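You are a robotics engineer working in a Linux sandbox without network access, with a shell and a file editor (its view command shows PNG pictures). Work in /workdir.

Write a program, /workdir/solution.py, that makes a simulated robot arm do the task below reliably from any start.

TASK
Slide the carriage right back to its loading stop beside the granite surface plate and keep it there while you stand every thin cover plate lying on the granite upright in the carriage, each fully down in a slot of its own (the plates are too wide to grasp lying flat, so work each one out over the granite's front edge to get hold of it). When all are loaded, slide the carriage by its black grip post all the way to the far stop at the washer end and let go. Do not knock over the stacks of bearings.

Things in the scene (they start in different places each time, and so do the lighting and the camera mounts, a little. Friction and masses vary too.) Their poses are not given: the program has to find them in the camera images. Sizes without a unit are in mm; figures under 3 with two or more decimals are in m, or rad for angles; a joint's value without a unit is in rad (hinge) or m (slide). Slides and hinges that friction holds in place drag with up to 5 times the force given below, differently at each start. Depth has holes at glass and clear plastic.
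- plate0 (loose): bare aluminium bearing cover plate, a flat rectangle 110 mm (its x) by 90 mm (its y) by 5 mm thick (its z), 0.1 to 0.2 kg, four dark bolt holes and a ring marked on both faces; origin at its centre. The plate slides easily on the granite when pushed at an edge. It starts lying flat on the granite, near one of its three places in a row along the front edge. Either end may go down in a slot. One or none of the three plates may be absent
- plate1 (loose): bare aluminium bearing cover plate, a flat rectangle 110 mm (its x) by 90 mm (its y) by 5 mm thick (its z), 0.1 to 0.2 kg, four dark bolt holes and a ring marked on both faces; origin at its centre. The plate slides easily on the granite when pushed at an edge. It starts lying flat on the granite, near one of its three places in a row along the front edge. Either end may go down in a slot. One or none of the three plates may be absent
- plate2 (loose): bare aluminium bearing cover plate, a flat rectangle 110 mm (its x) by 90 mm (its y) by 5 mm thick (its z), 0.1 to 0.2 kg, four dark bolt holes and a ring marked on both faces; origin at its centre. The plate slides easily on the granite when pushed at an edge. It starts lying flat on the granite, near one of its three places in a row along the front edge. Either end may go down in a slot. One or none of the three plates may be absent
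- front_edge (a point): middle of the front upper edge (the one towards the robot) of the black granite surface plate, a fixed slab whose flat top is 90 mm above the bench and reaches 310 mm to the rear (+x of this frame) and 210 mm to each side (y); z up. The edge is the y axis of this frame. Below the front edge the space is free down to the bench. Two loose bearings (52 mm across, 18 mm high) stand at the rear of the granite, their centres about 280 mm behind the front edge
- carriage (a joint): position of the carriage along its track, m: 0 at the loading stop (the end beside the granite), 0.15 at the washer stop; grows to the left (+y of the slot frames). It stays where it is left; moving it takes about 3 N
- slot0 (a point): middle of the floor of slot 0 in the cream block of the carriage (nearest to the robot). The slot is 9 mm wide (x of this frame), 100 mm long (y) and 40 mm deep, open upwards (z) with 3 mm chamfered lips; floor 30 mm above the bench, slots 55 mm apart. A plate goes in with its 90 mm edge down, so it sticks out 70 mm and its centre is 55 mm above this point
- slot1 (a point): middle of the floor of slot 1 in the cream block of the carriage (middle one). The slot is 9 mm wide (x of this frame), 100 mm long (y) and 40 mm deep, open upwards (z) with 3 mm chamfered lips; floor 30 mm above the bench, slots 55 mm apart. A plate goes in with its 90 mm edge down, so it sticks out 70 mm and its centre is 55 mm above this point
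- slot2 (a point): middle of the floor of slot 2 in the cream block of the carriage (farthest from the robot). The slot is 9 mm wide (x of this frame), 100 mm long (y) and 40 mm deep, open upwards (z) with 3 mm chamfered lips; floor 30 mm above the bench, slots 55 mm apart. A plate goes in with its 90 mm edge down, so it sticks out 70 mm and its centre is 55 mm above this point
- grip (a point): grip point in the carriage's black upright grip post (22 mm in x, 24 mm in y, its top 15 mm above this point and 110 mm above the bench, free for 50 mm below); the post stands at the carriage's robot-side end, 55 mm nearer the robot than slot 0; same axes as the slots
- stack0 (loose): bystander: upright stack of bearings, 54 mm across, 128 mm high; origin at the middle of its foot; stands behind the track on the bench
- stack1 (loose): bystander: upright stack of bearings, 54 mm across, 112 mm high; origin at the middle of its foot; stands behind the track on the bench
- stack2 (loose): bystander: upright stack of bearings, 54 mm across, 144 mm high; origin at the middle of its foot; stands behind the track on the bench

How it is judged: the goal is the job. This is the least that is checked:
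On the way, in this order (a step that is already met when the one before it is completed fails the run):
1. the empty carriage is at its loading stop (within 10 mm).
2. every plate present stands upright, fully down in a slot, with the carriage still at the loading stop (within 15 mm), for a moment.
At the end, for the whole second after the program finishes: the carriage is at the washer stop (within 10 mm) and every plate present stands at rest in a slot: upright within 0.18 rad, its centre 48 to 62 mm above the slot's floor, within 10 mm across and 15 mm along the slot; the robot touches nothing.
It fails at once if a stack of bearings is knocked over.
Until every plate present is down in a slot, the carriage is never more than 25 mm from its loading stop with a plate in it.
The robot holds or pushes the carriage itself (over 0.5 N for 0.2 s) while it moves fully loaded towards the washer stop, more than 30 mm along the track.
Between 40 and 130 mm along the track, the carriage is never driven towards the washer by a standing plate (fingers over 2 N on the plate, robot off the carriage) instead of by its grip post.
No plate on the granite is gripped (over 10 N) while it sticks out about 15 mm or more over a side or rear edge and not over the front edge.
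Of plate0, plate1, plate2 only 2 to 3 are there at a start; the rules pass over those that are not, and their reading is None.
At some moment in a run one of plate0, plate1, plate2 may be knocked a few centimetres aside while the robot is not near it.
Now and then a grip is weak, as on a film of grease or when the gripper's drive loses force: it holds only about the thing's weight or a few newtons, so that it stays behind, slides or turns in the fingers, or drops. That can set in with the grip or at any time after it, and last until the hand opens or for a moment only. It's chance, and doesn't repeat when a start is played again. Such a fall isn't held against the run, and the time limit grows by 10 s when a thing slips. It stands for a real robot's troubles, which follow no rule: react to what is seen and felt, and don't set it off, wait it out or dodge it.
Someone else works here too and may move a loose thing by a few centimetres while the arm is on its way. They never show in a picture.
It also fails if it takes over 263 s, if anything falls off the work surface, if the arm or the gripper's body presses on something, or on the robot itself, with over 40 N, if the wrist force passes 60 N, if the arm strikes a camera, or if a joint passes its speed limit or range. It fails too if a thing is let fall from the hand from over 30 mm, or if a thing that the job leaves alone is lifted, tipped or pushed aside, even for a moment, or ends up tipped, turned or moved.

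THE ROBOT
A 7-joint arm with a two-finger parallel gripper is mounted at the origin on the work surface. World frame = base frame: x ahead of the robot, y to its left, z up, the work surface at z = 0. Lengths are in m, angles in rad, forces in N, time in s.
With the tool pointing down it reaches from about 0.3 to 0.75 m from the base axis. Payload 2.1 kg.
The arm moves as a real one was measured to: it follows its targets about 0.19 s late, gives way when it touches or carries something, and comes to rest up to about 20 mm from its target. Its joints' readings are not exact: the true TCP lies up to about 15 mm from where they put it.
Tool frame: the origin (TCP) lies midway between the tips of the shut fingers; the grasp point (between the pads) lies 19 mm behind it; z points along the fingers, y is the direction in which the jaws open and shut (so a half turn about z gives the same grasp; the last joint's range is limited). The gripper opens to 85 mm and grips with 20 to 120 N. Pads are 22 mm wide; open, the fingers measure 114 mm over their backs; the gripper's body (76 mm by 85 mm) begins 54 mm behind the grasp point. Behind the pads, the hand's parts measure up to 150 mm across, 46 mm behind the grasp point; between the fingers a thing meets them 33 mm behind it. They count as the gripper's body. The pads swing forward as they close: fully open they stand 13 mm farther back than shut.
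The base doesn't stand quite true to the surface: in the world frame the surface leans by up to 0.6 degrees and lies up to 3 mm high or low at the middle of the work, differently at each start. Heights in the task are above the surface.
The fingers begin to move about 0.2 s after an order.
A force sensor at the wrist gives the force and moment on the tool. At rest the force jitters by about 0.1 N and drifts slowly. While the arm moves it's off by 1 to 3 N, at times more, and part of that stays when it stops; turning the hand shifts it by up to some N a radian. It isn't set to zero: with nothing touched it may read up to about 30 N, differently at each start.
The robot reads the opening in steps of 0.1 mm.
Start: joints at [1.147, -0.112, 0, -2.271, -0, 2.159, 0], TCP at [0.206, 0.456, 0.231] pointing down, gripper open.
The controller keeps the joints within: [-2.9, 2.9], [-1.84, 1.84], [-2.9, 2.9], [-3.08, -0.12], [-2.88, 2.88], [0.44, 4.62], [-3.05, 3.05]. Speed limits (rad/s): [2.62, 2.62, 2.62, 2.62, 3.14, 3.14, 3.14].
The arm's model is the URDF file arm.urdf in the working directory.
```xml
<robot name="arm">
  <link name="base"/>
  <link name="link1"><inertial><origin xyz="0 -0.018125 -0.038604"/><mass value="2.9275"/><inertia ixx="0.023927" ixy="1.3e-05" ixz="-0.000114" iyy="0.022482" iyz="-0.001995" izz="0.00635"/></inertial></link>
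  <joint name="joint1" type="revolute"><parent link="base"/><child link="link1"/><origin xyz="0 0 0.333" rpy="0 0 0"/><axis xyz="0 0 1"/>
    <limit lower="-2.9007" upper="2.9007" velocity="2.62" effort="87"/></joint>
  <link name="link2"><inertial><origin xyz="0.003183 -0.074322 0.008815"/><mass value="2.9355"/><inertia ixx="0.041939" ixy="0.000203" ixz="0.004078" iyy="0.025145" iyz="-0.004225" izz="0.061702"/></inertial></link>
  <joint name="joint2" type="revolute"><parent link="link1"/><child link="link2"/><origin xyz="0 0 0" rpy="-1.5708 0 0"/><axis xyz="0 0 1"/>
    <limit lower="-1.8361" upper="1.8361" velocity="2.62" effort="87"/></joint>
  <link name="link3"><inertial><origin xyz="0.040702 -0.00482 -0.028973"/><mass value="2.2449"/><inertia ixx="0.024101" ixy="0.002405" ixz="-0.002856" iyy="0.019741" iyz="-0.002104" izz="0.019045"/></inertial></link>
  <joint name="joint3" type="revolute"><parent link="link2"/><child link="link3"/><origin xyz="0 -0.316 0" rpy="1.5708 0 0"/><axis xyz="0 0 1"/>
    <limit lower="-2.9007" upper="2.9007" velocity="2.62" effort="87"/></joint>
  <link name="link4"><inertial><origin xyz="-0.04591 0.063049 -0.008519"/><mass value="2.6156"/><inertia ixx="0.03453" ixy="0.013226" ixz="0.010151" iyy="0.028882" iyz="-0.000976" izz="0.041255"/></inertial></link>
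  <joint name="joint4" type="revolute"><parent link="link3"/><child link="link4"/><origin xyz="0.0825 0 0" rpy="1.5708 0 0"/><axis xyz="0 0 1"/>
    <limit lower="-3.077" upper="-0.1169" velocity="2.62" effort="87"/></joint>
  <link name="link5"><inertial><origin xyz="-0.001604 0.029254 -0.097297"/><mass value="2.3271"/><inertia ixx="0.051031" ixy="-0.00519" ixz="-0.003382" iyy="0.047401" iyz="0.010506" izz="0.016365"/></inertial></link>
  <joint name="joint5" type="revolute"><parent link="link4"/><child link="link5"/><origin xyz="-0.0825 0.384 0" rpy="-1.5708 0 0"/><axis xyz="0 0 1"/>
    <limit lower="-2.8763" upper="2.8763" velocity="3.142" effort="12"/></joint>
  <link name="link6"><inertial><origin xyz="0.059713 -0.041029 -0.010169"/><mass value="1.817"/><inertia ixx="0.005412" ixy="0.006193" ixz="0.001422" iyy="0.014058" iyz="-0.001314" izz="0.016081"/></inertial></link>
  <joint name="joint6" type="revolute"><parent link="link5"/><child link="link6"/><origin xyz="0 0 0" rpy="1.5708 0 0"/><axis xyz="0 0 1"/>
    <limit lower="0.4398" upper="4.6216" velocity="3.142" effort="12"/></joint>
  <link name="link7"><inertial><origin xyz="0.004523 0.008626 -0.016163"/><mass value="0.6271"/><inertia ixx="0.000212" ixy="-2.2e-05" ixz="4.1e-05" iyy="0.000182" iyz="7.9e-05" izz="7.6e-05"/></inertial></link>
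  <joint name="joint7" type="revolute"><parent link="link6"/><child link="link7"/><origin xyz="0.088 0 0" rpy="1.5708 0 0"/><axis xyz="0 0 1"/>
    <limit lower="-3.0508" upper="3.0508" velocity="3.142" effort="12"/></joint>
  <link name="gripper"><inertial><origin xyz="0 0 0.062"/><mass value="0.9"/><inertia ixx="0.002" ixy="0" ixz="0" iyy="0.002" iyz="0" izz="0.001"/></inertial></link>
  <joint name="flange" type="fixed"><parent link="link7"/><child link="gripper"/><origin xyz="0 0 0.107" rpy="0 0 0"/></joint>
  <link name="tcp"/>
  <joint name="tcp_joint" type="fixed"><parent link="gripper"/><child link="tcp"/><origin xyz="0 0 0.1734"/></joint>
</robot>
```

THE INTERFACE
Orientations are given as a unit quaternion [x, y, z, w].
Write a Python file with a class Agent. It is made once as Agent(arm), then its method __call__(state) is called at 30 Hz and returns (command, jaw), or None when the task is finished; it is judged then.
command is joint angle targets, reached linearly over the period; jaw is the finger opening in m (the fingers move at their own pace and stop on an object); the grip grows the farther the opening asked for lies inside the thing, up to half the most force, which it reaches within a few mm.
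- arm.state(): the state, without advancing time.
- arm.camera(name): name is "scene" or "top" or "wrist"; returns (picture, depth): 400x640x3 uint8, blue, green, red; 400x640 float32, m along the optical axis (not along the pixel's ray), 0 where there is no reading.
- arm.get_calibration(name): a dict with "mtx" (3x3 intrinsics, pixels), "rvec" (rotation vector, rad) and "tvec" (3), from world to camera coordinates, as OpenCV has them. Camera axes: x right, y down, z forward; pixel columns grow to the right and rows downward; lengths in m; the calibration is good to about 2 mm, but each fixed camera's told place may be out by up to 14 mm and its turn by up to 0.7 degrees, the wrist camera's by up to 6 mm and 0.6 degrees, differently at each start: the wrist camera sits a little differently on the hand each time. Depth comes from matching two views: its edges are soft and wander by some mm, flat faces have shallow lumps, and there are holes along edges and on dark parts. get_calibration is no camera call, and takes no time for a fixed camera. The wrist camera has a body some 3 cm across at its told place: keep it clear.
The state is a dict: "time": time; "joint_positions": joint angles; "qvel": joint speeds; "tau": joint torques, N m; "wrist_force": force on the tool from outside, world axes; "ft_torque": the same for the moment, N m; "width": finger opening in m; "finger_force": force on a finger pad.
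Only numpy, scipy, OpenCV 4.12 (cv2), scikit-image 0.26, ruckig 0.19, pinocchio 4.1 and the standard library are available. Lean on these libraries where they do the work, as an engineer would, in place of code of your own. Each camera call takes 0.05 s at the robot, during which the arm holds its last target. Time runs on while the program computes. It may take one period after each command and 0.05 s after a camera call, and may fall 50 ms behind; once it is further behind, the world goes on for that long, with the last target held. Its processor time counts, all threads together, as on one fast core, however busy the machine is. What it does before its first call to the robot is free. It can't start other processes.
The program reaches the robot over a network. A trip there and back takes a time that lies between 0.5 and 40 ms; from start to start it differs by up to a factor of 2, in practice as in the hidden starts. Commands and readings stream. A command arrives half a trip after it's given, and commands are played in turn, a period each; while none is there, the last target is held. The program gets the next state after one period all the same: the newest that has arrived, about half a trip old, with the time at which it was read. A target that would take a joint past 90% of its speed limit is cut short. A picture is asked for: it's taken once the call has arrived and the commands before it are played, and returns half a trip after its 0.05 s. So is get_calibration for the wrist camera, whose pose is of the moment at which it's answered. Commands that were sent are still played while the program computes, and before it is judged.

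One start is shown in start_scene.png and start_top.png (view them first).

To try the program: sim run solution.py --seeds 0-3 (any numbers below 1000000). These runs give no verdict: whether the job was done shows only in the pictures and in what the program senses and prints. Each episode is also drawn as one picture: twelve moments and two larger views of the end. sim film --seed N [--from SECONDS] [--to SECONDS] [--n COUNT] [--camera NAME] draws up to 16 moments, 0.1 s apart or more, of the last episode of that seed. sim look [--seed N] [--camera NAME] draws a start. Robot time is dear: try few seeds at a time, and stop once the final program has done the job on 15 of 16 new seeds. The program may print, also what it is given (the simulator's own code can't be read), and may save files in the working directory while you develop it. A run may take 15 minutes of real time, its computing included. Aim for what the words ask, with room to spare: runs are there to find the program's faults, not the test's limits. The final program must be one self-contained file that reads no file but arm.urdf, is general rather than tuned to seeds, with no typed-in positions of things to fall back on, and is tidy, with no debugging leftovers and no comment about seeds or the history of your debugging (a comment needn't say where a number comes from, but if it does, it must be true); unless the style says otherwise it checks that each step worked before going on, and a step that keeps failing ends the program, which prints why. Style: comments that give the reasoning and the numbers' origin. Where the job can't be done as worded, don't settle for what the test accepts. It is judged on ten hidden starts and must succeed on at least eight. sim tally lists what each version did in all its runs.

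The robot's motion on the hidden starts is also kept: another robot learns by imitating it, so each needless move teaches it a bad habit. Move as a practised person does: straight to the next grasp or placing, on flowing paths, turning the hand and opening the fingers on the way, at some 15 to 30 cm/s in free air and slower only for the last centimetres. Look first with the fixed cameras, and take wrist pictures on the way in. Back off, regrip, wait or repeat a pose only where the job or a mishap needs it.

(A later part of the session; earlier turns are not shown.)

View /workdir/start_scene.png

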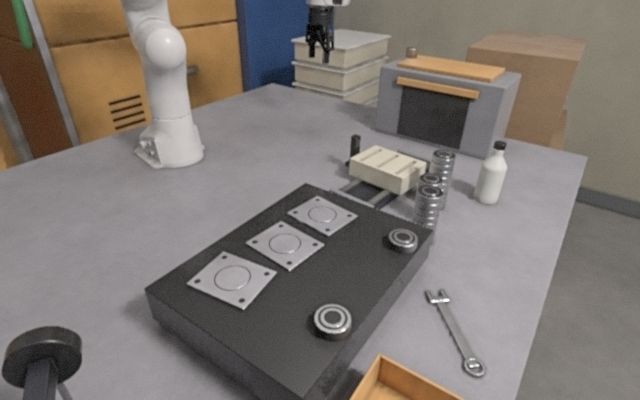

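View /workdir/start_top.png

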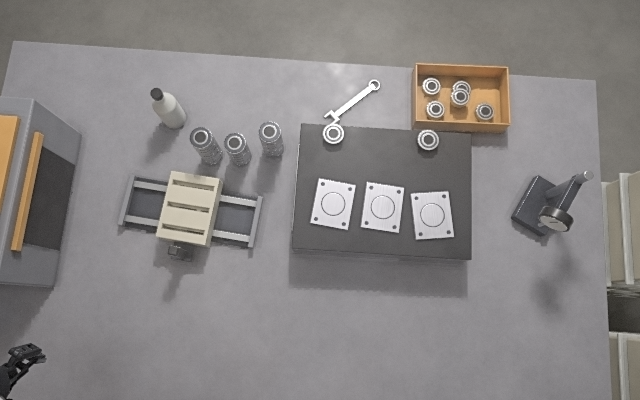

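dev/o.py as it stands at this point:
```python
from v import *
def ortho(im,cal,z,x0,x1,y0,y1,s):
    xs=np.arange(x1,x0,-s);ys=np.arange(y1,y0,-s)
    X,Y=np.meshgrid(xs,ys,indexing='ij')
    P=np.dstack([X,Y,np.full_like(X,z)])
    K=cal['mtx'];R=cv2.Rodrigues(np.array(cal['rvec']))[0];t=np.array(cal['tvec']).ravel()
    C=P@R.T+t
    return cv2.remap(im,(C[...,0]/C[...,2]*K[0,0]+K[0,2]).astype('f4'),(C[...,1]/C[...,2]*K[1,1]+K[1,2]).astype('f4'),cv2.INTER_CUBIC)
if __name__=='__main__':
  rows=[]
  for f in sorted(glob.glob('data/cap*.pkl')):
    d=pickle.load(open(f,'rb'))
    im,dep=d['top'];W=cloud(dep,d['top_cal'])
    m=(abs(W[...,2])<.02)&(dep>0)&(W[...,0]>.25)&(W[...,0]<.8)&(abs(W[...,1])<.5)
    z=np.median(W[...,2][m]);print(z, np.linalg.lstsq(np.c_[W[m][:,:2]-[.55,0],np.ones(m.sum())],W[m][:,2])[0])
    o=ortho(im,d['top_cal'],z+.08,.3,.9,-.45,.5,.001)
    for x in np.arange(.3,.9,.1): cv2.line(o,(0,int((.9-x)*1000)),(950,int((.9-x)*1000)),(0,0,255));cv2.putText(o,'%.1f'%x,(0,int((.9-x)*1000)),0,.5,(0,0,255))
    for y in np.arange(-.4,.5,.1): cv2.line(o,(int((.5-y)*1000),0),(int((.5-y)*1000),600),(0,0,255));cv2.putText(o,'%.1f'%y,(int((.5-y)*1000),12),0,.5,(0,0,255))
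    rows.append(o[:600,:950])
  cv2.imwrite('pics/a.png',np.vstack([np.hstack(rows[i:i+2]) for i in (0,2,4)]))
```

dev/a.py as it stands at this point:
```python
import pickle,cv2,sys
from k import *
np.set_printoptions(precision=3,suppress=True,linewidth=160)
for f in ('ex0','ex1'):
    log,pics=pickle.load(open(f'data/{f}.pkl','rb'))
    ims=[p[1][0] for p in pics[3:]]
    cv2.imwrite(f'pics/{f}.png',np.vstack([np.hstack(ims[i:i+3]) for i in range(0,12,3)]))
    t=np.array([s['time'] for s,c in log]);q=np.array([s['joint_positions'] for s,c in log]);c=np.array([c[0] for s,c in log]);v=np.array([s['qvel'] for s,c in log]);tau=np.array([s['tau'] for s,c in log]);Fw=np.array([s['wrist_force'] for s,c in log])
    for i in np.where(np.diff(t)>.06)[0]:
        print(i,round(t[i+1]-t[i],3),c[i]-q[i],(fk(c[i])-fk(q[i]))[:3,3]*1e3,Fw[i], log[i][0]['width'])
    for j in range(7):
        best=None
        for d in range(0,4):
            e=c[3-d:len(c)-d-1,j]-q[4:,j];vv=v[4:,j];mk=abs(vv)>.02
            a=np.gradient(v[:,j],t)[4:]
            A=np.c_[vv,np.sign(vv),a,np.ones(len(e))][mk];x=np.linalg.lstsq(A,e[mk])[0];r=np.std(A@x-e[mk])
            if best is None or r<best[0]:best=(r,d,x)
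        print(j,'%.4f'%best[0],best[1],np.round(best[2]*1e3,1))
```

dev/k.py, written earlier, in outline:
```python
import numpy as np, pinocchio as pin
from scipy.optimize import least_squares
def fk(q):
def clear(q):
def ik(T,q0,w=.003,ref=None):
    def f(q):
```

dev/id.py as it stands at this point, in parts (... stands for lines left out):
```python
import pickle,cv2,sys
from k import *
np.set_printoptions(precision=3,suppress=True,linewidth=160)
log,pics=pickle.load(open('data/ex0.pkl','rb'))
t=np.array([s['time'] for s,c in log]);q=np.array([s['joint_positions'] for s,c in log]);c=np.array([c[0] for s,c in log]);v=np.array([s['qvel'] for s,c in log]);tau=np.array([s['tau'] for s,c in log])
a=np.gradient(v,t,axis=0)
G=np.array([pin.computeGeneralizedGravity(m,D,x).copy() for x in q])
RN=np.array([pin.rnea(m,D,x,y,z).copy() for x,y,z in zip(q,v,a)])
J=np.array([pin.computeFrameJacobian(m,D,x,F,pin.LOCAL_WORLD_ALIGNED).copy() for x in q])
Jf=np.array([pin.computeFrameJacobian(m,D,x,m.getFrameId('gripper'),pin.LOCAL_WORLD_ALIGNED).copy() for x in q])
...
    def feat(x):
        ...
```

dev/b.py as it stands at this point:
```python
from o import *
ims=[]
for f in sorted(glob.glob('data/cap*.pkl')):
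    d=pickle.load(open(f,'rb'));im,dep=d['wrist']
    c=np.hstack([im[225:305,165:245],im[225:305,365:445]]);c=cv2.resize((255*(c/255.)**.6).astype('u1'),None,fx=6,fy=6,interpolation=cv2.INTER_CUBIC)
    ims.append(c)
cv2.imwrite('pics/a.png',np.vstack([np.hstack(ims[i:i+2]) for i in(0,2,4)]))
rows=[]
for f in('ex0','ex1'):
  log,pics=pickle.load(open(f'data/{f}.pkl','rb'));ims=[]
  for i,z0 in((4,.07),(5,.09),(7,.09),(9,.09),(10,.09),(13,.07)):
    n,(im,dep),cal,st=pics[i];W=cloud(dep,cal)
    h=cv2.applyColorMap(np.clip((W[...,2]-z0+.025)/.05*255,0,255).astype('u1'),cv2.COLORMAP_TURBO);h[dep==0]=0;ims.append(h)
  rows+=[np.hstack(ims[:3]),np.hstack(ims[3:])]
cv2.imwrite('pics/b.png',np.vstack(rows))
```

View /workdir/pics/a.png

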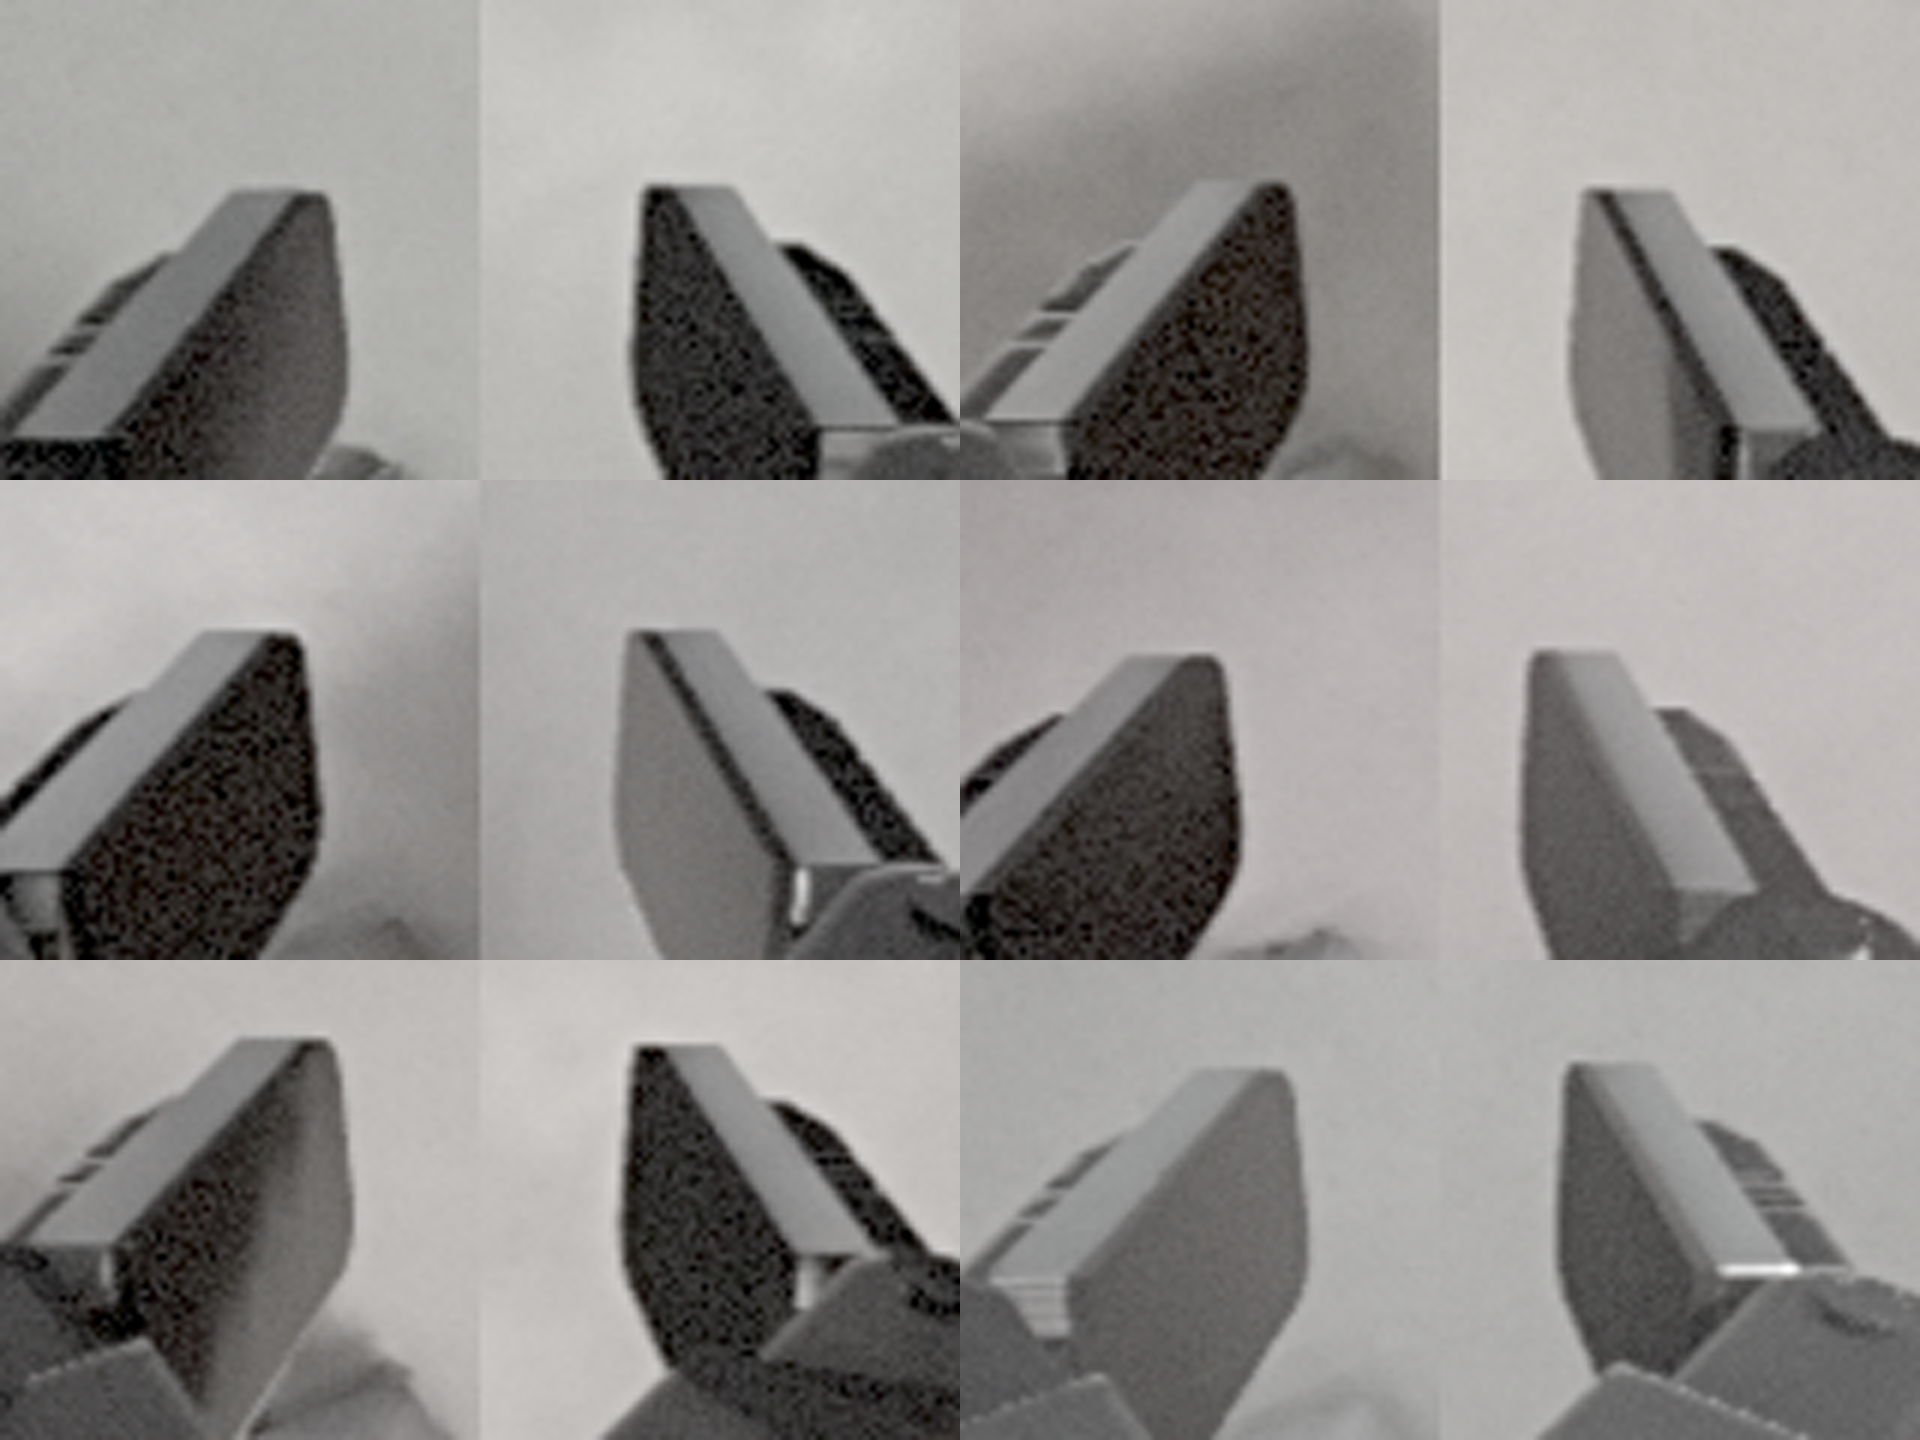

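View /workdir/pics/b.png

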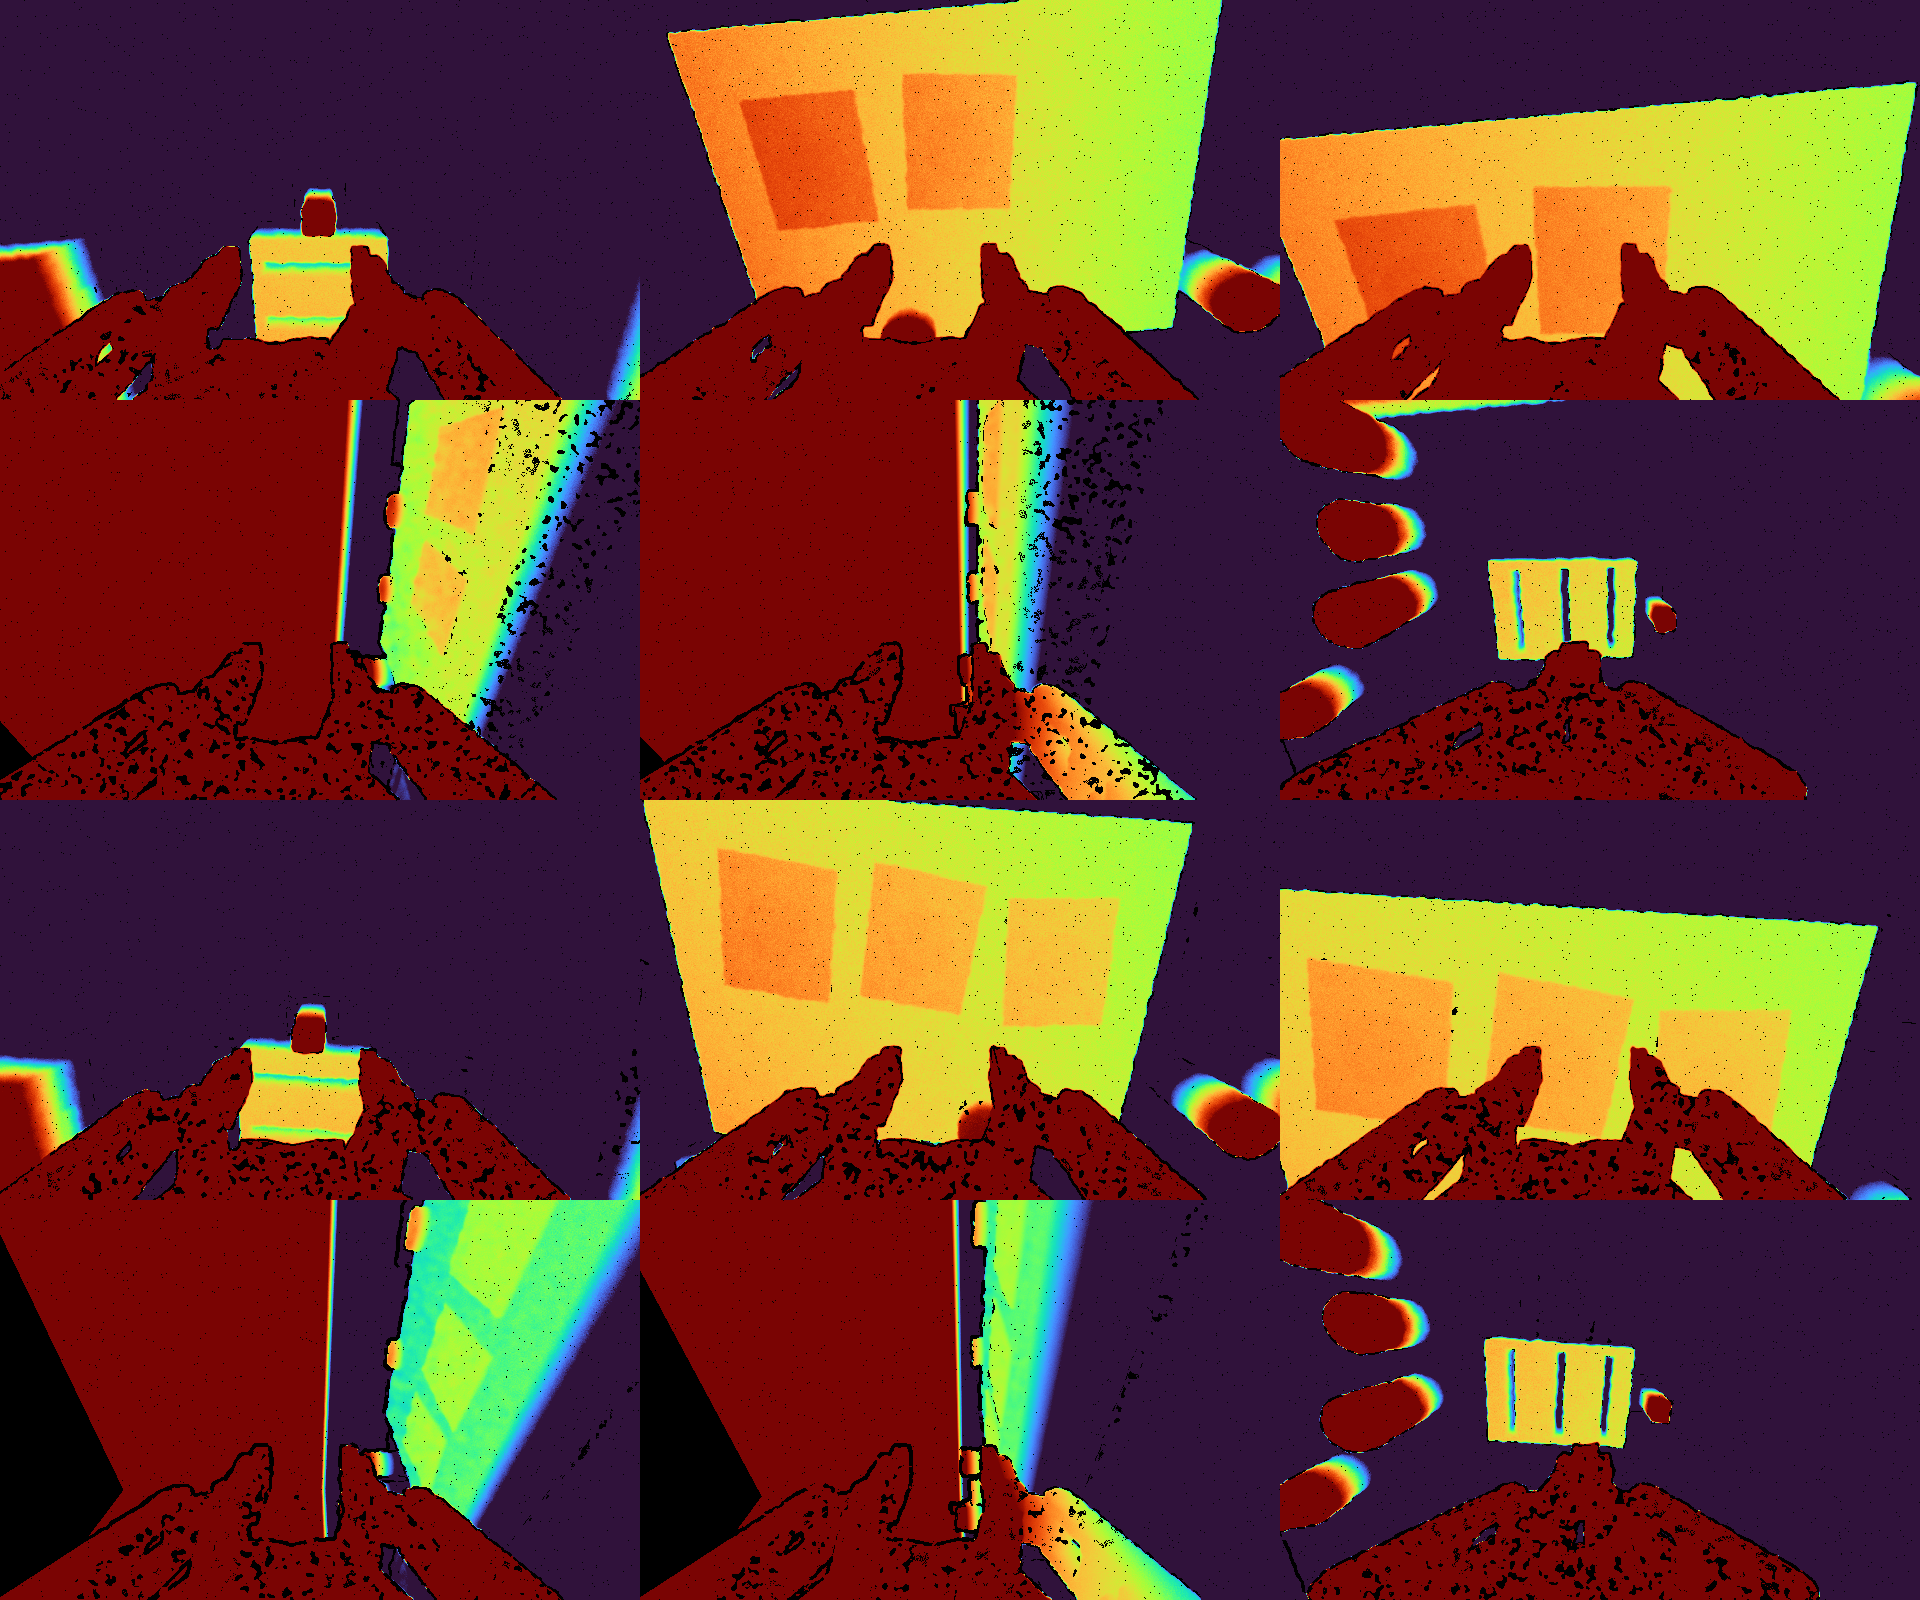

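```bash
cd /workdir; cat >> dev/id.py <<'E'
print('=====')
R=tau-RN
Fw=np.array([s['wrist_force'] for s,c in log])
for j in range(7):
    k=(abs(v[:,j])>.01)&mk;sg=np.sign(v[:,j])
    for A in (np.c_[sg,np.ones(len(t)),a[:,j]],np.c_[sg,np.ones(len(t)),a[:,j],v[:,j],G[:,j],sg*abs(G[:,j])],np.c_[sg,np.ones(len(t)),a[:,j],v[:,j],J[:,2,j],Jf[:,2,j],sg*abs(G[:,j])]):
        x=np.linalg.lstsq(A[k],R[k,j],rcond=1e-3)[0];print(j,x,'%.3f'%(A[k]@x-R[k,j]).std())
print(np.c_[t,Fw][225:400:4])
E
python dev/id.py | sed -n '/=====/,$p'
cat > dev/c.py <<'E'
from o import *
log,pics=pickle.load(open('data/ex0.pkl','rb'))
n,(im,dep),cal,st=pics[13];W=cloud(dep,cal)
cream=(im[...,2].astype(int)-im[...,0]>20)&(W[...,2]>.06)&(W[...,2]<.09)
z=np.median(W[...,2][cream]);print(z)
o=ortho(im,cal,z,.42,.70,.02,.32,.0004)
hh=ortho(np.clip((W[...,2]+.0)/.12*255,0,255).astype('u1'),cal,z,.42,.70,.02,.32,.0004)
cv2.imwrite('pics/a.png',np.hstack([o,cv2.applyColorMap(hh,cv2.COLORMAP_TURBO)]))
print(W[45:60,318,2]-np.median(W[20:40,318,2]), W[100,260:380:4,2]-W[100,250,2])
E
python dev/c.py
```

View /workdir/pics/a.png

```text
=====
0 [ 0.654 -0.127  0.266] 0.231
0 [ 0.695 -0.122  0.265 -0.181 -0.    -0.   ] 0.228
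0 [ 0.695 -0.122  0.265 -0.181  0.     0.    -0.   ] 0.228
1 [ 1.261 -1.392  0.286] 0.244
1 [ 0.859 -0.119  0.178 -0.045  0.034  0.01 ] 0.140
1 [ 1.012 -0.213  0.249 -0.118  0.958  1.107  0.006] 0.165
2 [ 0.646 -0.019  0.184] 0.227
2 [ 0.661  0.073 -0.154 -0.517 -0.595  0.069] 0.159
2 [  0.631  -0.029  -0.179  -0.322  19.435 -56.647   0.103] 0.150
3 [0.859 0.607 0.024] 0.234
3 [ 0.639 -0.365  0.112 -0.298  0.048  0.015] 0.097
3 [ 0.641 -0.328  0.109 -0.299  1.054  1.324  0.014] 0.092
4 [ 0.698  0.083 -0.032] 0.140
4 [ 1.206 -0.391 -0.065 -0.019  0.604 -0.646] 0.091
4 [ 0.806 -0.101  0.06  -0.064  2.542  0.812 -0.141] 0.027
5 [ 0.901 -0.135 -0.025] 0.247
5 [ 0.738 -0.294  0.062  0.335  0.139  0.035] 0.071
5 [ 0.738 -0.134  0.061  0.33   1.346  0.706  0.035] 0.071
6 [ 0.425 -0.01   0.027] 0.049
6 [ 0.462 -0.007  0.03  -0.088  0.276  0.293] 0.013
6 [ 0.463 -0.004  0.027 -0.088  0.    -0.     0.237] 0.014
[[ 8.025 -2.952 -5.459 -2.431]
 [ 8.158 -2.563 -5.411 -2.383]
 [ 8.292 -3.013 -5.455 -1.873]
 [ 8.425 -2.824 -5.734 -2.116]
 [ 8.558 -2.845 -5.51  -2.16 ]
 [ 8.692 -2.741 -5.674 -2.526]
 [ 8.825 -2.526 -6.147 -2.118]
 [ 8.958 -3.029 -5.336 -2.578]
 [ 9.092 -2.553 -5.773 -2.754]
 [ 9.225 -1.765 -5.281 -2.343]
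 [ 9.358 -2.61  -5.788 -2.523]
 [ 9.492 -2.442 -5.374 -2.714]
 [ 9.625 -2.402 -5.646 -2.017]
 [ 9.758 -2.583 -5.51  -2.01 ]
 [ 9.892 -2.354 -5.598 -2.105]
 [10.025 -2.77  -5.483 -2.276]
 [10.158 -2.623 -5.702 -2.281]
 [10.392 -2.762 -5.487 -2.423]
 [10.525 -3.018 -5.468 -2.265]
 [10.658 -2.667 -5.274 -1.996]
 [10.792 -2.538 -5.627 -2.083]
 [10.925 -2.649 -5.608 -2.179]
 [11.058 -2.731 -5.398 -2.228]
 [11.192 -2.497 -5.252 -1.787]
 [11.325 -2.022 -5.19  -2.401]
 [11.458 -2.008 -5.639 -2.457]
 [11.592 -2.794 -5.557 -2.495]
 [11.725 -2.459 -6.148 -2.257]
 [11.858 -2.679 -5.56  -1.852]
 [11.992 -1.737 -6.329 -2.343]
 [12.125 -1.78  -5.537 -2.884]
 [12.258 -2.492 -4.859 -2.174]
 [12.392 -2.01  -5.888 -2.532]
 [12.525 -2.697 -5.521 -1.852]
 [12.658 -2.797 -5.441 -1.904]
 [12.792 -2.81  -5.428 -2.182]
 [12.925 -2.223 -5.635 -2.23 ]
 [13.058 -2.537 -5.68  -2.326]
 [13.192 -2.339 -5.577 -2.607]
 [13.325 -2.169 -5.524 -2.454]
 [13.458 -2.085 -5.458 -2.317]
 [13.592 -2.065 -5.675 -2.025]
 [13.825 -2.43  -5.432 -2.478]
 [13.958 -2.438 -5.452 -2.453]]
0.07586377606810266
[-0.0001  0.0009  0.0053  0.0149  0.0224  0.0246  0.0252  0.0257  0.0247
  0.024   0.0241  0.0258  0.0257  0.0236  0.0236] [-0.0116 -0.0121 -0.0112 -0.0113 -0.0117 -0.0125 -0.0137 -0.0122 -0.0134
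 -0.0135 -0.0124 -0.0144 -0.0147 -0.0143 -0.0028 -0.0008 -0.0022 -0.0089
 -0.0133 -0.0198 -0.0222 -0.0214 -0.0233 -0.0224 -0.0229 -0.0224 -0.0221
 -0.0232 -0.0236 -0.0242]
```

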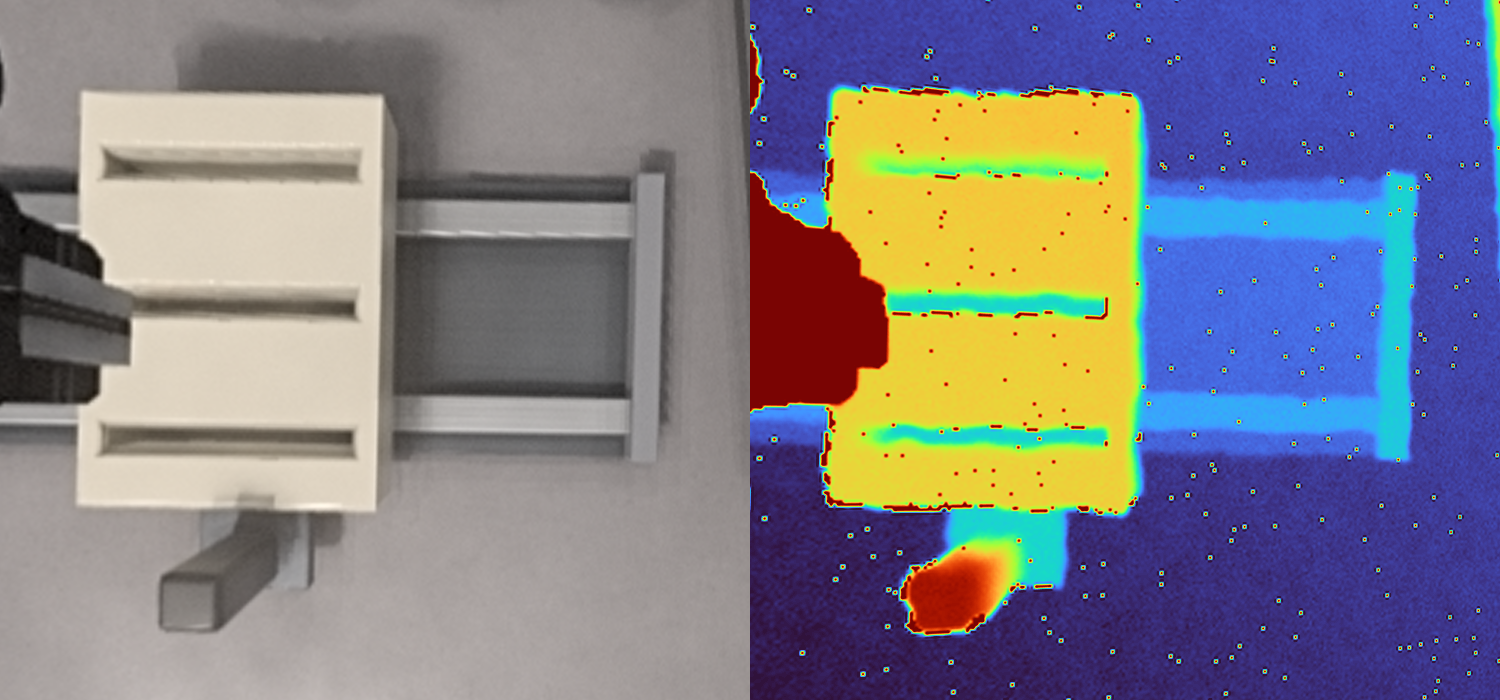

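```bash
cd /workdir; cat > dev/p1.py <<'E'
"""Load the cover plates from the granite into the carriage and send it to the washer.

The top camera gives the layout. It and the joint readings are each out by a centimetre or
more, so every fine move is aimed with a wrist picture taken on the way in: such a picture
shares the readings' local error, which therefore cancels.

For each plate the hand points down and draws it over the front edge with two fingertips,
swings level to take it by the overhang, and swings down again to stand it in a slot.

Poses are 4x4 matrices in the base frame; lengths are in m, angles in rad, forces in N.
"""
from collections import deque

import cv2
import numpy as np
import pinocchio as pin

cv2.setNumThreads(1)    # the time of all threads counts, so more of them gain nothing

DT = 1 / 30

# Sizes from the task description.
PLATE = np.array([0.110, 0.090])
PLATE_THICKNESS = 0.005
GRANITE = np.array([0.310, 0.420])
GRANITE_HEIGHT = 0.090
BLOCK_HEIGHT = 0.070
SLOT_DEPTH = 0.040
SLOT_PITCH = 0.055
TRAVEL = 0.150
POST_WIDTH = 0.024
GRIP_POINT = np.array([-2 * SLOT_PITCH, 0.0, 0.095 - BLOCK_HEIGHT])    # from the block's top
PAD_HALF = 0.011
PAD_CENTRE = 0.019      # behind the TCP

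# Sizes measured in wrist pictures.
BLOCK = np.array([0.165, 0.120])


class Failure(Exception):
    """The job cannot go on; the message says why."""


# ---------------------------------------------------------------------------- geometry

def shift(x=0.0, y=0.0, z=0.0):
    pose = np.eye(4)
    pose[:3, 3] = x, y, z
    return pose


def turn(x=0.0, y=0.0, z=0.0):
    """The pose that turns by the rotation vector (x, y, z)."""
    pose = np.eye(4)
    pose[:3, :3] = pin.exp3(np.array([x, y, z], float))
    return pose


def relative(frame, pose):
    return np.linalg.solve(frame, pose)


def transform(pose, points):
    return points @ pose[:3, :3].T + pose[:3, 3]


def yaw_of(pose):
    return np.arctan2(pose[1, 0], pose[0, 0])


def distance(a, b):
    return np.linalg.norm(a[:3, 3] - b[:3, 3])


DOWN = turn(x=np.pi)    # hand down, jaws along y, camera on the robot's side


# ---------------------------------------------------------------------------- motion

class Kinematics:
    # The controller's joint ranges, less 0.1 for the lead that the commands carry.
    LOWER = np.array([-2.9, -1.84, -2.9, -3.08, -2.88, 0.44, -3.05]) + 0.1
    UPPER = np.array([2.9, 1.84, 2.9, -0.12, 2.88, 4.62, 3.05]) - 0.1

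    def __init__(self):
        self.model = pin.buildModelFromUrdf("arm.urdf")
        self.data = self.model.createData()
        self.tcp = self.model.getFrameId("tcp")
        self.flange = self.model.getFrameId("gripper")

    def pose(self, q):
        pin.framesForwardKinematics(self.model, self.data, q)
        return self.data.oMf[self.tcp].homogeneous

    def jacobian(self, q, frame):
        return pin.computeFrameJacobian(self.model, self.data, q, frame, pin.LOCAL_WORLD_ALIGNED)

    def solve(self, goal, q, steps):
        """Damped Newton steps from q towards the goal; small steps keep q's posture."""
        for _ in range(steps):
            pose = self.pose(q)
            error = np.r_[goal[:3, 3] - pose[:3, 3], pin.log3(goal[:3, :3] @ pose[:3, :3].T)]
            jac = self.jacobian(q, self.tcp)
            step = jac.T @ np.linalg.solve(jac @ jac.T + 1e-4 * np.eye(6), error)
            q = np.clip(q + step / max(1.0, np.abs(step).max() / 0.3), self.LOWER, self.UPPER)
        return q

    def reach(self, goal, q):
        q = self.solve(goal, q, 25)
        if distance(self.pose(q), goal) > 0.002:
            raise Failure(f"{goal[:3, 3].round(3)} is out of reach")
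        return q


class Stroke:
    """A displacement of joints and TCP, made at an even speed between two cosine ramps."""

    def __init__(self, start, cruise, ramp, joints, tcp):
        self.start, self.ramp, self.cruise = start, ramp, max(cruise, ramp)
        self.end = start + self.cruise + ramp
        self.joints, self.tcp = joints, tcp

    def share(self, time):
        def ramped(t):      # the way covered t after the speed began to rise from 0 to 1
            if t >= self.ramp:
                return t - self.ramp / 2
            return 0.0 if t <= 0 else (t - np.sin(np.pi * t / self.ramp) * self.ramp / np.pi) / 2
        return (ramped(time - self.start) - ramped(time - self.start - self.cruise)) / self.cruise


class Path:
    """The wanted motion, as a sum of strokes.

    Strokes that overlap round the corner between them, and a stroke added on the way bends
    the path to a corrected goal without a stop. The TCP follows the strokes' straight lines;
    the hand turns as the joints' even motion takes it, which is free of wrist singularities.
    """
    JOINT_SPEED = np.array([1.0, 1.0, 1.0, 1.0, 1.6, 1.6, 1.8])     # under 60 % of the limits

    def __init__(self, kinematics, q):
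        self.kin = kinematics
        self.clock = 0.0
        self.restart(q)

    def restart(self, q):
        self.strokes = []
        self.base_q, self.goal_q = q, q
        self.goal = self.kin.pose(q)
        self.base_tcp = self.goal[:3, 3]

    def add(self, goal, speed, ramp=0.35, posture=None):
        """Start a stroke now, from the last goal to this one."""
        q = self.kin.reach(goal, self.goal_q if posture is None else posture)
        joints, tcp = q - self.goal_q, goal[:3, 3] - self.goal[:3, 3]
        cruise = max(np.linalg.norm(tcp) / speed, np.abs(joints / self.JOINT_SPEED).max())
        self.strokes.append(Stroke(self.clock, cruise, ramp, joints, tcp))
        self.goal, self.goal_q = goal, q

    def remaining(self):
        return max((stroke.end - self.clock for stroke in self.strokes), default=-np.inf)

    def joints(self, ahead=0.0):
        q, tcp = self.base_q, self.base_tcp
        for stroke in self.strokes:
            share = stroke.share(self.clock + ahead)
            q, tcp = q + share * stroke.joints, tcp + share * stroke.tcp
        pose = self.kin.pose(q)
        pose[:3, 3] = tcp
        return self.kin.solve(pose, q, 4)

    def advance(self):
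        self.clock += DT
        for stroke in [s for s in self.strokes if s.end < self.clock - 1.0]:
            self.base_q, self.base_tcp = self.base_q + stroke.joints, self.base_tcp + stroke.tcp
            self.strokes.remove(stroke)


class Servo:
    """Turns the wanted motion into joint targets that the soft, sticky arm really follows.

    The arm acts as springs and dampers between target and joints, partly at the joints and
    partly at the flange, with dry friction. The figures were fitted to the torques logged in
    free motion. The target leads the wanted position by the stretch that the springs need.
    """
    JOINT_SPRING = np.diag([40.0, 30, 50, 25, 35, 25, 10])
    JOINT_DAMPER = np.diag([4.0, 6, 5, 5, 3, 2, 1])
    FLANGE_SPRING = np.diag([400.0] * 3 + [15.0] * 3)
    FLANGE_DAMPER = np.diag([37.0] * 3 + [2.0] * 3)
    FRICTION = np.array([0.70, 1.28, 0.65, 0.86, 0.78, 0.85, 0.44])
    TORQUE_OFFSET = np.array([-0.15, -0.35, -0.05, -0.27, -0.10, -0.12, 0.0])
    HAND_WEIGHT = 2.1       # N that the arm's own gravity compensation leaves out
    DELAY = 0.135           # from a reading to the effect of the command that answers it
    LAG = 0.13              # damper over spring
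    KI, KP, KF, V0, SHARE = 2.0, 0.3, 2.0, 0.006, 0.9

    def __init__(self, kinematics, q):
        self.kin = kinematics
        self.history = deque([(-1.0, q, np.zeros(7))], maxlen=15)
        self.trim = np.zeros(7)         # integral action, N m
        self.coast = np.zeros(7)        # run-on of the arm while a target was held
        self.contacts = np.zeros((0, 6))    # wrench directions in which the arm is to give way
        self.push = np.zeros(3)         # force that the hand is to exert

    def give_way(self, *directions):
        """Leave errors along these directions alone: there a thing, not the path, guides."""
        self.contacts = np.array([np.r_[d, np.zeros(6 - len(d))] for d in directions]).reshape(-1, 6)

    def error(self, state):
        """How far the joints are from where the commands now in effect wanted them."""
        times = [time for time, _, _ in self.history]
        due = state["time"] - self.DELAY
        wanted = np.array([np.r_[q, speed] for _, q, speed in self.history])
        q, speed = np.reshape([np.interp(due, times, column) for column in wanted.T], (2, 7))
        error = q - state["joint_positions"]
        # The network makes the delay uncertain, and being 30 ms early or late is no error.
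        return error - speed * np.clip(error @ speed / (speed @ speed + 1e-4), -0.03, 0.03)

    def command(self, path, state):
        before, q, after = (path.joints(ahead) for ahead in (-DT, 0.0, DT))
        speed, acceleration = (after - before) / (2 * DT), (after - 2 * q + before) / DT ** 2
        flange, tcp = self.kin.jacobian(q, self.kin.flange), self.kin.jacobian(q, self.kin.tcp)
        compliance = np.linalg.inv(self.JOINT_SPRING + flange.T @ self.FLANGE_SPRING @ flange)
        damper = self.JOINT_DAMPER + flange.T @ self.FLANGE_DAMPER @ flange

        error = self.error(state)
        if len(self.contacts):
            rows = self.contacts @ tcp
            error -= compliance @ rows.T @ np.linalg.solve(rows @ compliance @ rows.T, rows @ error)
        self.trim += self.KI * DT * np.linalg.solve(compliance, error)
        self.trim = np.clip(self.trim, -1.5 * self.FRICTION, 1.5 * self.FRICTION)

        torque = (damper @ speed
                  + pin.crba(self.kin.model, self.kin.data, q) @ acceleration
                  + self.SHARE * self.FRICTION * np.tanh((speed + self.KF * error) / self.V0)
                  + self.HAND_WEIGHT * (tcp[2] + flange[2]) / 2 + self.TORQUE_OFFSET
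                  + tcp[:3].T @ self.push + self.trim)

        # During a picture the path waits, but the arm runs on into the lead of its last target.
        last_time, _, last_speed = self.history[-1]
        held = max(state["time"] - last_time - 1.5 * DT, 0.0)
        self.coast = self.coast * np.exp(-DT / self.LAG) + last_speed * self.LAG * (1 - np.exp(-held / self.LAG))
        self.history.append((max(state["time"], last_time + 1e-4), q + self.coast, speed))
        return np.clip(q + compliance @ torque + self.KP * error, self.kin.LOWER - 0.09, self.kin.UPPER + 0.09)
E
cat > dev/fake.py <<'E'
import sys,time;sys.path.insert(0,'dev')
from p1 import *
import k as KK
np.set_printoptions(precision=3,suppress=True,linewidth=170)
class Fake:
    def __init__(s,q,delay=.135):
        s.kin=Kinematics();s.q=q.copy();s.v=np.zeros(7);s.t=0;s.ct=[-1,0];s.cq=[q,q];s.d=delay;s.fr=np.zeros(7)
    def state(s): return dict(time=s.t,joint_positions=s.q.copy(),qvel=s.v.copy())
    def step(s,c,n=8):
        if c is not None:
            s.ct+= [s.t+s.d-DT+1e-6,s.t+s.d] ; s.cq+=[s.cq[-1],c];s.ct=s.ct[-20:];s.cq=s.cq[-20:]
        h=DT/8;C=np.array(s.cq);m,d=s.kin.model,s.kin.data
        for _ in range(n):
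            s.t+=h
            qc=np.array([np.interp(s.t,s.ct,C[:,j]) for j in range(7)])
            f=s.kin.jacobian(s.q,s.kin.flange);t=s.kin.jacobian(s.q,s.kin.tcp)
            K=Servo.JOINT_SPRING+f.T@Servo.FLANGE_SPRING@f;B=Servo.JOINT_DAMPER+f.T@Servo.FLANGE_DAMPER@f
            G=pin.computeGeneralizedGravity(m,d,s.q).copy();nl=pin.nonLinearEffects(m,d,s.q,s.v)-G
            M=pin.crba(m,d,s.q)+np.diag([.25,.25,.15,.1,.06,.06,.03])
            tau=K@(qc-s.q)-nl-2.4*(.6*t[2]+.4*f[2])-np.array([-.05,-.2,.05,-.33,-.1,-.13,0])
            Fc=np.array([.72,1.0,.62,.64,.8,.74,.45])+abs(G)*[0,.008,.07,.014,0,.035,0]
            A=M+h*B;b=M@s.v+h*tau;v=s.v.copy()
            for it in range(12):
                for j in range(7):
                    r=b[j]-A[j]@v+A[j,j]*v[j];v[j]=np.sign(r)*max(abs(r)-h*Fc[j],0)/A[j,j]
            s.v=v;s.q=s.q+h*v
LEVEL=np.array([-.9,.55,-.1,-2.55,1.9,1.5,1.6])
def run(delay=.135,verbose=False):
    q=np.array([1.147,-.112,0,-2.271,0,2.159,0]);kin=Kinematics();f=Fake(q,delay);P=Path(kin,q);S=Servo(kin,q);out=[];ts=[]
    def go(goal,speed,left=0,ramp=.35,posture=None,name=None):
        if goal is not None: P.add(goal,speed,ramp,posture)
        es=[]
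        while P.remaining()>left:
            P.advance();st=f.state();f.step(S.command(P,st))
            e=S.error(st);es.append(kin.jacobian(f.q,kin.tcp)@e*1e3)
        if name:
            es=np.array(es[-10:]);out.append(np.linalg.norm(es[:,:3],axis=1).max())
            if verbose: print(name,round(f.t,2),abs(es).max(0).round(1),es[-1].round(1))
    def pic(): f.step(None,20)
    L=turn(z=.35)@np.array([[0,0,1,0],[1,0,0,0],[0,1,0,0],[0,0,0,1.]]);I=turn(y=np.pi/2)@L
    go(shift(.46,.22,.16)@DOWN,.28,.35,name='hover');pic();go(shift(.465,.225,.08)@DOWN,.12,-.3,name='post')
    go(shift(.465,.14,.08)@DOWN,.1,-.3,name='slide');go(shift(.465,.14,.17)@DOWN,.2,.35)
    for y,x in((-.08,.62),(-.34,.51)):
        go(shift(.67,y,.18)@DOWN,.28,.35,posture=np.array([-.3,.5,0,-1.7,0,2.2,-.3]),name='hover');pic();go(shift(.68,y,.1)@DOWN,.14,.35);go(shift(.68,y,.09)@DOWN,.025,-.1,name='touch')
        go(shift(.63,y,.09)@DOWN,.08,.3,name='pull');pic();go(shift(.58,y,.09)@DOWN,.08,-.15,name='pull')
        go(shift(.58,y,.13)@DOWN,.2,.35);go(shift(.415,y-.02,.165)@L,.25,.35,ramp=.5,posture=LEVEL,name='view');pic()
        go(shift(.44,y-.02,.092)@L,.13,.3);go(shift(.488,y,.092)@L,.08,-.15,name='in');go(None,0,-.8,name='close')
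        go(shift(.488,y,.15)@L,.15,.35);go(shift(x,.11,.2)@I,.25,.35,ramp=.5,posture=np.array([.25,.3,0,-2.1,.4,2.3,-1.5]),name='carry');pic()
        go(shift(x+.005,.14,.165)@I,.1,.1,name='lip');go(shift(x+.005,.14,.145)@I,.04,.3,name='lip2');go(shift(x+.005,.14,.11)@I,.06,-.6,name='down');go(shift(x,.14,.18)@I,.2,.35)
    return np.array(out)
if __name__=='__main__':
    print(run(verbose=True))
    for p in [(2,.3,2,.006,1.),(2,.3,4,.006,.9),(3,.5,2,.006,.9),(2,.6,2,.003,.9),(3,.6,4,.01,1),(1.2,.6,3,.006,1),(3,1,2,.006,.95)]:
        Servo.KI,Servo.KP,Servo.KF,Servo.V0,Servo.SHARE=p;o=run();print(p,o.mean().round(2),o.round(1))
E
time python dev/fake.py
```

```text
hover 1.27 [0.4 0.4 0.5 1.5 0.8 1.4] [ 0.4  0.4  0.3 -0.2  0.8  0.9]
post 2.68 [0.5 1.1 0.2 0.8 1.  1.2] [ 0.3  0.4 -0.2  0.8  0.2 -0.3]
slide 4.22 [0.3 0.7 0.3 1.3 0.7 0.3] [ 0.2 -0.7 -0.2 -1.3 -0.7  0.3]
hover 5.78 [0.6 1.3 1.8 1.3 1.1 0.9] [-0.6 -1.3  1.4  1.  -0.7 -0.9]
touch 7.33 [1.  0.3 1.7 2.1 1.2 1.5] [ 0.5 -0.3 -1.7 -2.1 -0.3 -1.5]
pull 8.03 [0.1 0.4 1.9 1.4 0.2 2.8] [ 0.1  0.3  1.1  0.  -0.1  2.8]
pull 9.25 [0.4 1.  0.9 3.5 0.5 0.8] [-0.4  0.3 -0.9  2.8  0.2 -0.5]
view 10.98 [ 1.4  4.7  3.2  9.1  4.8 12.6] [ 1.2  2.1  2.2 -1.2 -1.6  6.9]
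in 12.9 [0.3 0.3 0.8 1.8 0.6 0.5] [ 0.3 -0.3 -0.8  1.8  0.4 -0.3]
close 13.57 [0.3 0.3 0.8 1.8 0.4 0.3] [ 0.3 -0.3 -0.8  1.8  0.4 -0.3]
carry 16.0 [0.2 0.6 1.9 1.2 2.7 1.3] [-0.2 -0.6  1.3 -0.3 -1.9 -1.3]
lip 16.82 [1.2 3.2 1.7 1.7 1.5 2.2] [ 1.2 -2.3 -1.2  1.7  0.4 -0.3]
lip2 17.38 [1.4 0.8 0.3 2.2 2.  2.7] [-0.4  0.6 -0.1  0.6 -0.8  2.5]
down 18.92 [0.3 0.1 1.2 0.5 0.  0.4] [-0.3  0.1 -1.2  0.5 -0.   0.4]
hover 21.02 [0.4 0.8 0.3 0.5 0.4 1.2] [-0.2 -0.1 -0.3  0.4  0.1 -0.3]
touch 22.57 [1.5 1.6 1.7 1.7 2.4 1.4] [ 0.6  1.  -1.7  1.7 -1.3  0.3]
pull 23.27 [0.7 0.5 2.5 0.7 0.7 2.7] [-0.2 -0.   1.2  0.7 -0.  -1.9]
pull 24.48 [0.5 0.7 1.  0.3 0.8 0.3] [-0.5 -0.6 -0.9 -0.3  0.5 -0.2]
view 26.42 [0.6 2.2 2.  4.1 1.3 4.1] [ 0.1  0.3  1.   0.6 -1.2  2. ]
in 28.33 [1.4 0.4 0.2 2.  2.3 0.5] [ 1.4  0.3 -0.   1.6  1.5 -0.1]
close 28.97 [1.3 0.2 0.2 1.5 2.1 0.9] [ 1.  -0.2 -0.2  1.2  2.  -0.9]
carry 31.6 [0.4 0.4 0.3 0.2 0.1 1.1] [ 0.1 -0.1 -0.1 -0.2 -0.1 -0.5]
lip 32.42 [1.2 4.8 1.7 1.8 1.5 4.1] [ 1.2 -2.3 -0.6  1.8  0.3 -0.6]
lip2 32.98 [1.3 0.8 0.7 2.  2.3 2.2] [-0.4  0.1 -0.3 -0.  -0.7  2.1]
down 34.55 [0.4 0.6 0.9 0.1 0.2 0.6] [-0.4  0.4 -0.9 -0.1 -0.2  0.3]
[0.609 1.233 0.818 2.238 1.789 1.906 1.038 5.666 0.915 0.915 1.883 3.768 1.594 1.22  0.92  2.22  2.606 1.198 3.026 1.47  1.355 0.667 5.197 1.655 1.194]
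(2, 0.3, 2, 0.006, 1.0) 1.61 [0.9 1.  0.5 3.  0.9 1.4 0.9 5.3 1.3 1.  1.1 3.5 1.6 0.7 0.6 2.4 1.6 1.1 2.2 0.7 0.7 0.5 4.8 1.9 0.7]
(2, 0.3, 4, 0.006, 0.9) 1.74 [0.6 1.  0.7 2.2 1.8 1.7 1.  5.7 1.4 0.4 1.8 3.7 1.3 1.2 0.9 1.6 2.1 1.3 3.  1.  1.  0.6 5.1 1.3 1. ]
(3, 0.5, 2, 0.006, 0.9) 2.16 [0.7 2.1 0.7 2.7 1.7 2.4 2.  5.7 1.6 1.  2.3 4.3 2.5 1.1 1.7 1.5 2.9 2.9 2.7 1.8 1.3 0.7 5.1 1.9 0.8]
(2, 0.6, 2, 0.003, 0.9) 1.83 [0.7 2.1 0.7 2.1 2.1 1.5 1.3 5.5 1.4 0.6 1.9 4.2 2.4 1.  0.9 1.6 2.1 1.5 2.3 0.8 0.8 0.6 5.  1.9 0.7]
(3, 0.6, 4, 0.01, 1) 2.07 [0.9 2.8 0.6 4.2 2.3 1.7 1.8 4.9 1.7 0.7 2.2 5.5 3.5 0.4 0.7 0.9 2.5 2.6 1.9 1.4 0.6 0.5 4.5 2.5 0.3]
(1.2, 0.6, 3, 0.006, 1) 1.5 [0.7 1.9 1.  2.7 1.3 1.3 1.  4.8 1.  0.5 1.4 4.  1.6 0.7 0.4 0.6 1.6 1.  1.7 1.  0.3 0.7 4.6 1.3 0.3]
(3, 1, 2, 0.006, 0.95) 49.53 [  0.8   5.8   2.2   3.8   7.8   9.5   9.4  14.4  14.6  16.2  26.2  39.3  42.7  52.   71.4  61.   65.   70.9  76.3  97.7 102.4 109.  109.1 113.8 117. ]

real	0m21.365s
user	0m21.743s
sys	0m0.095s
```

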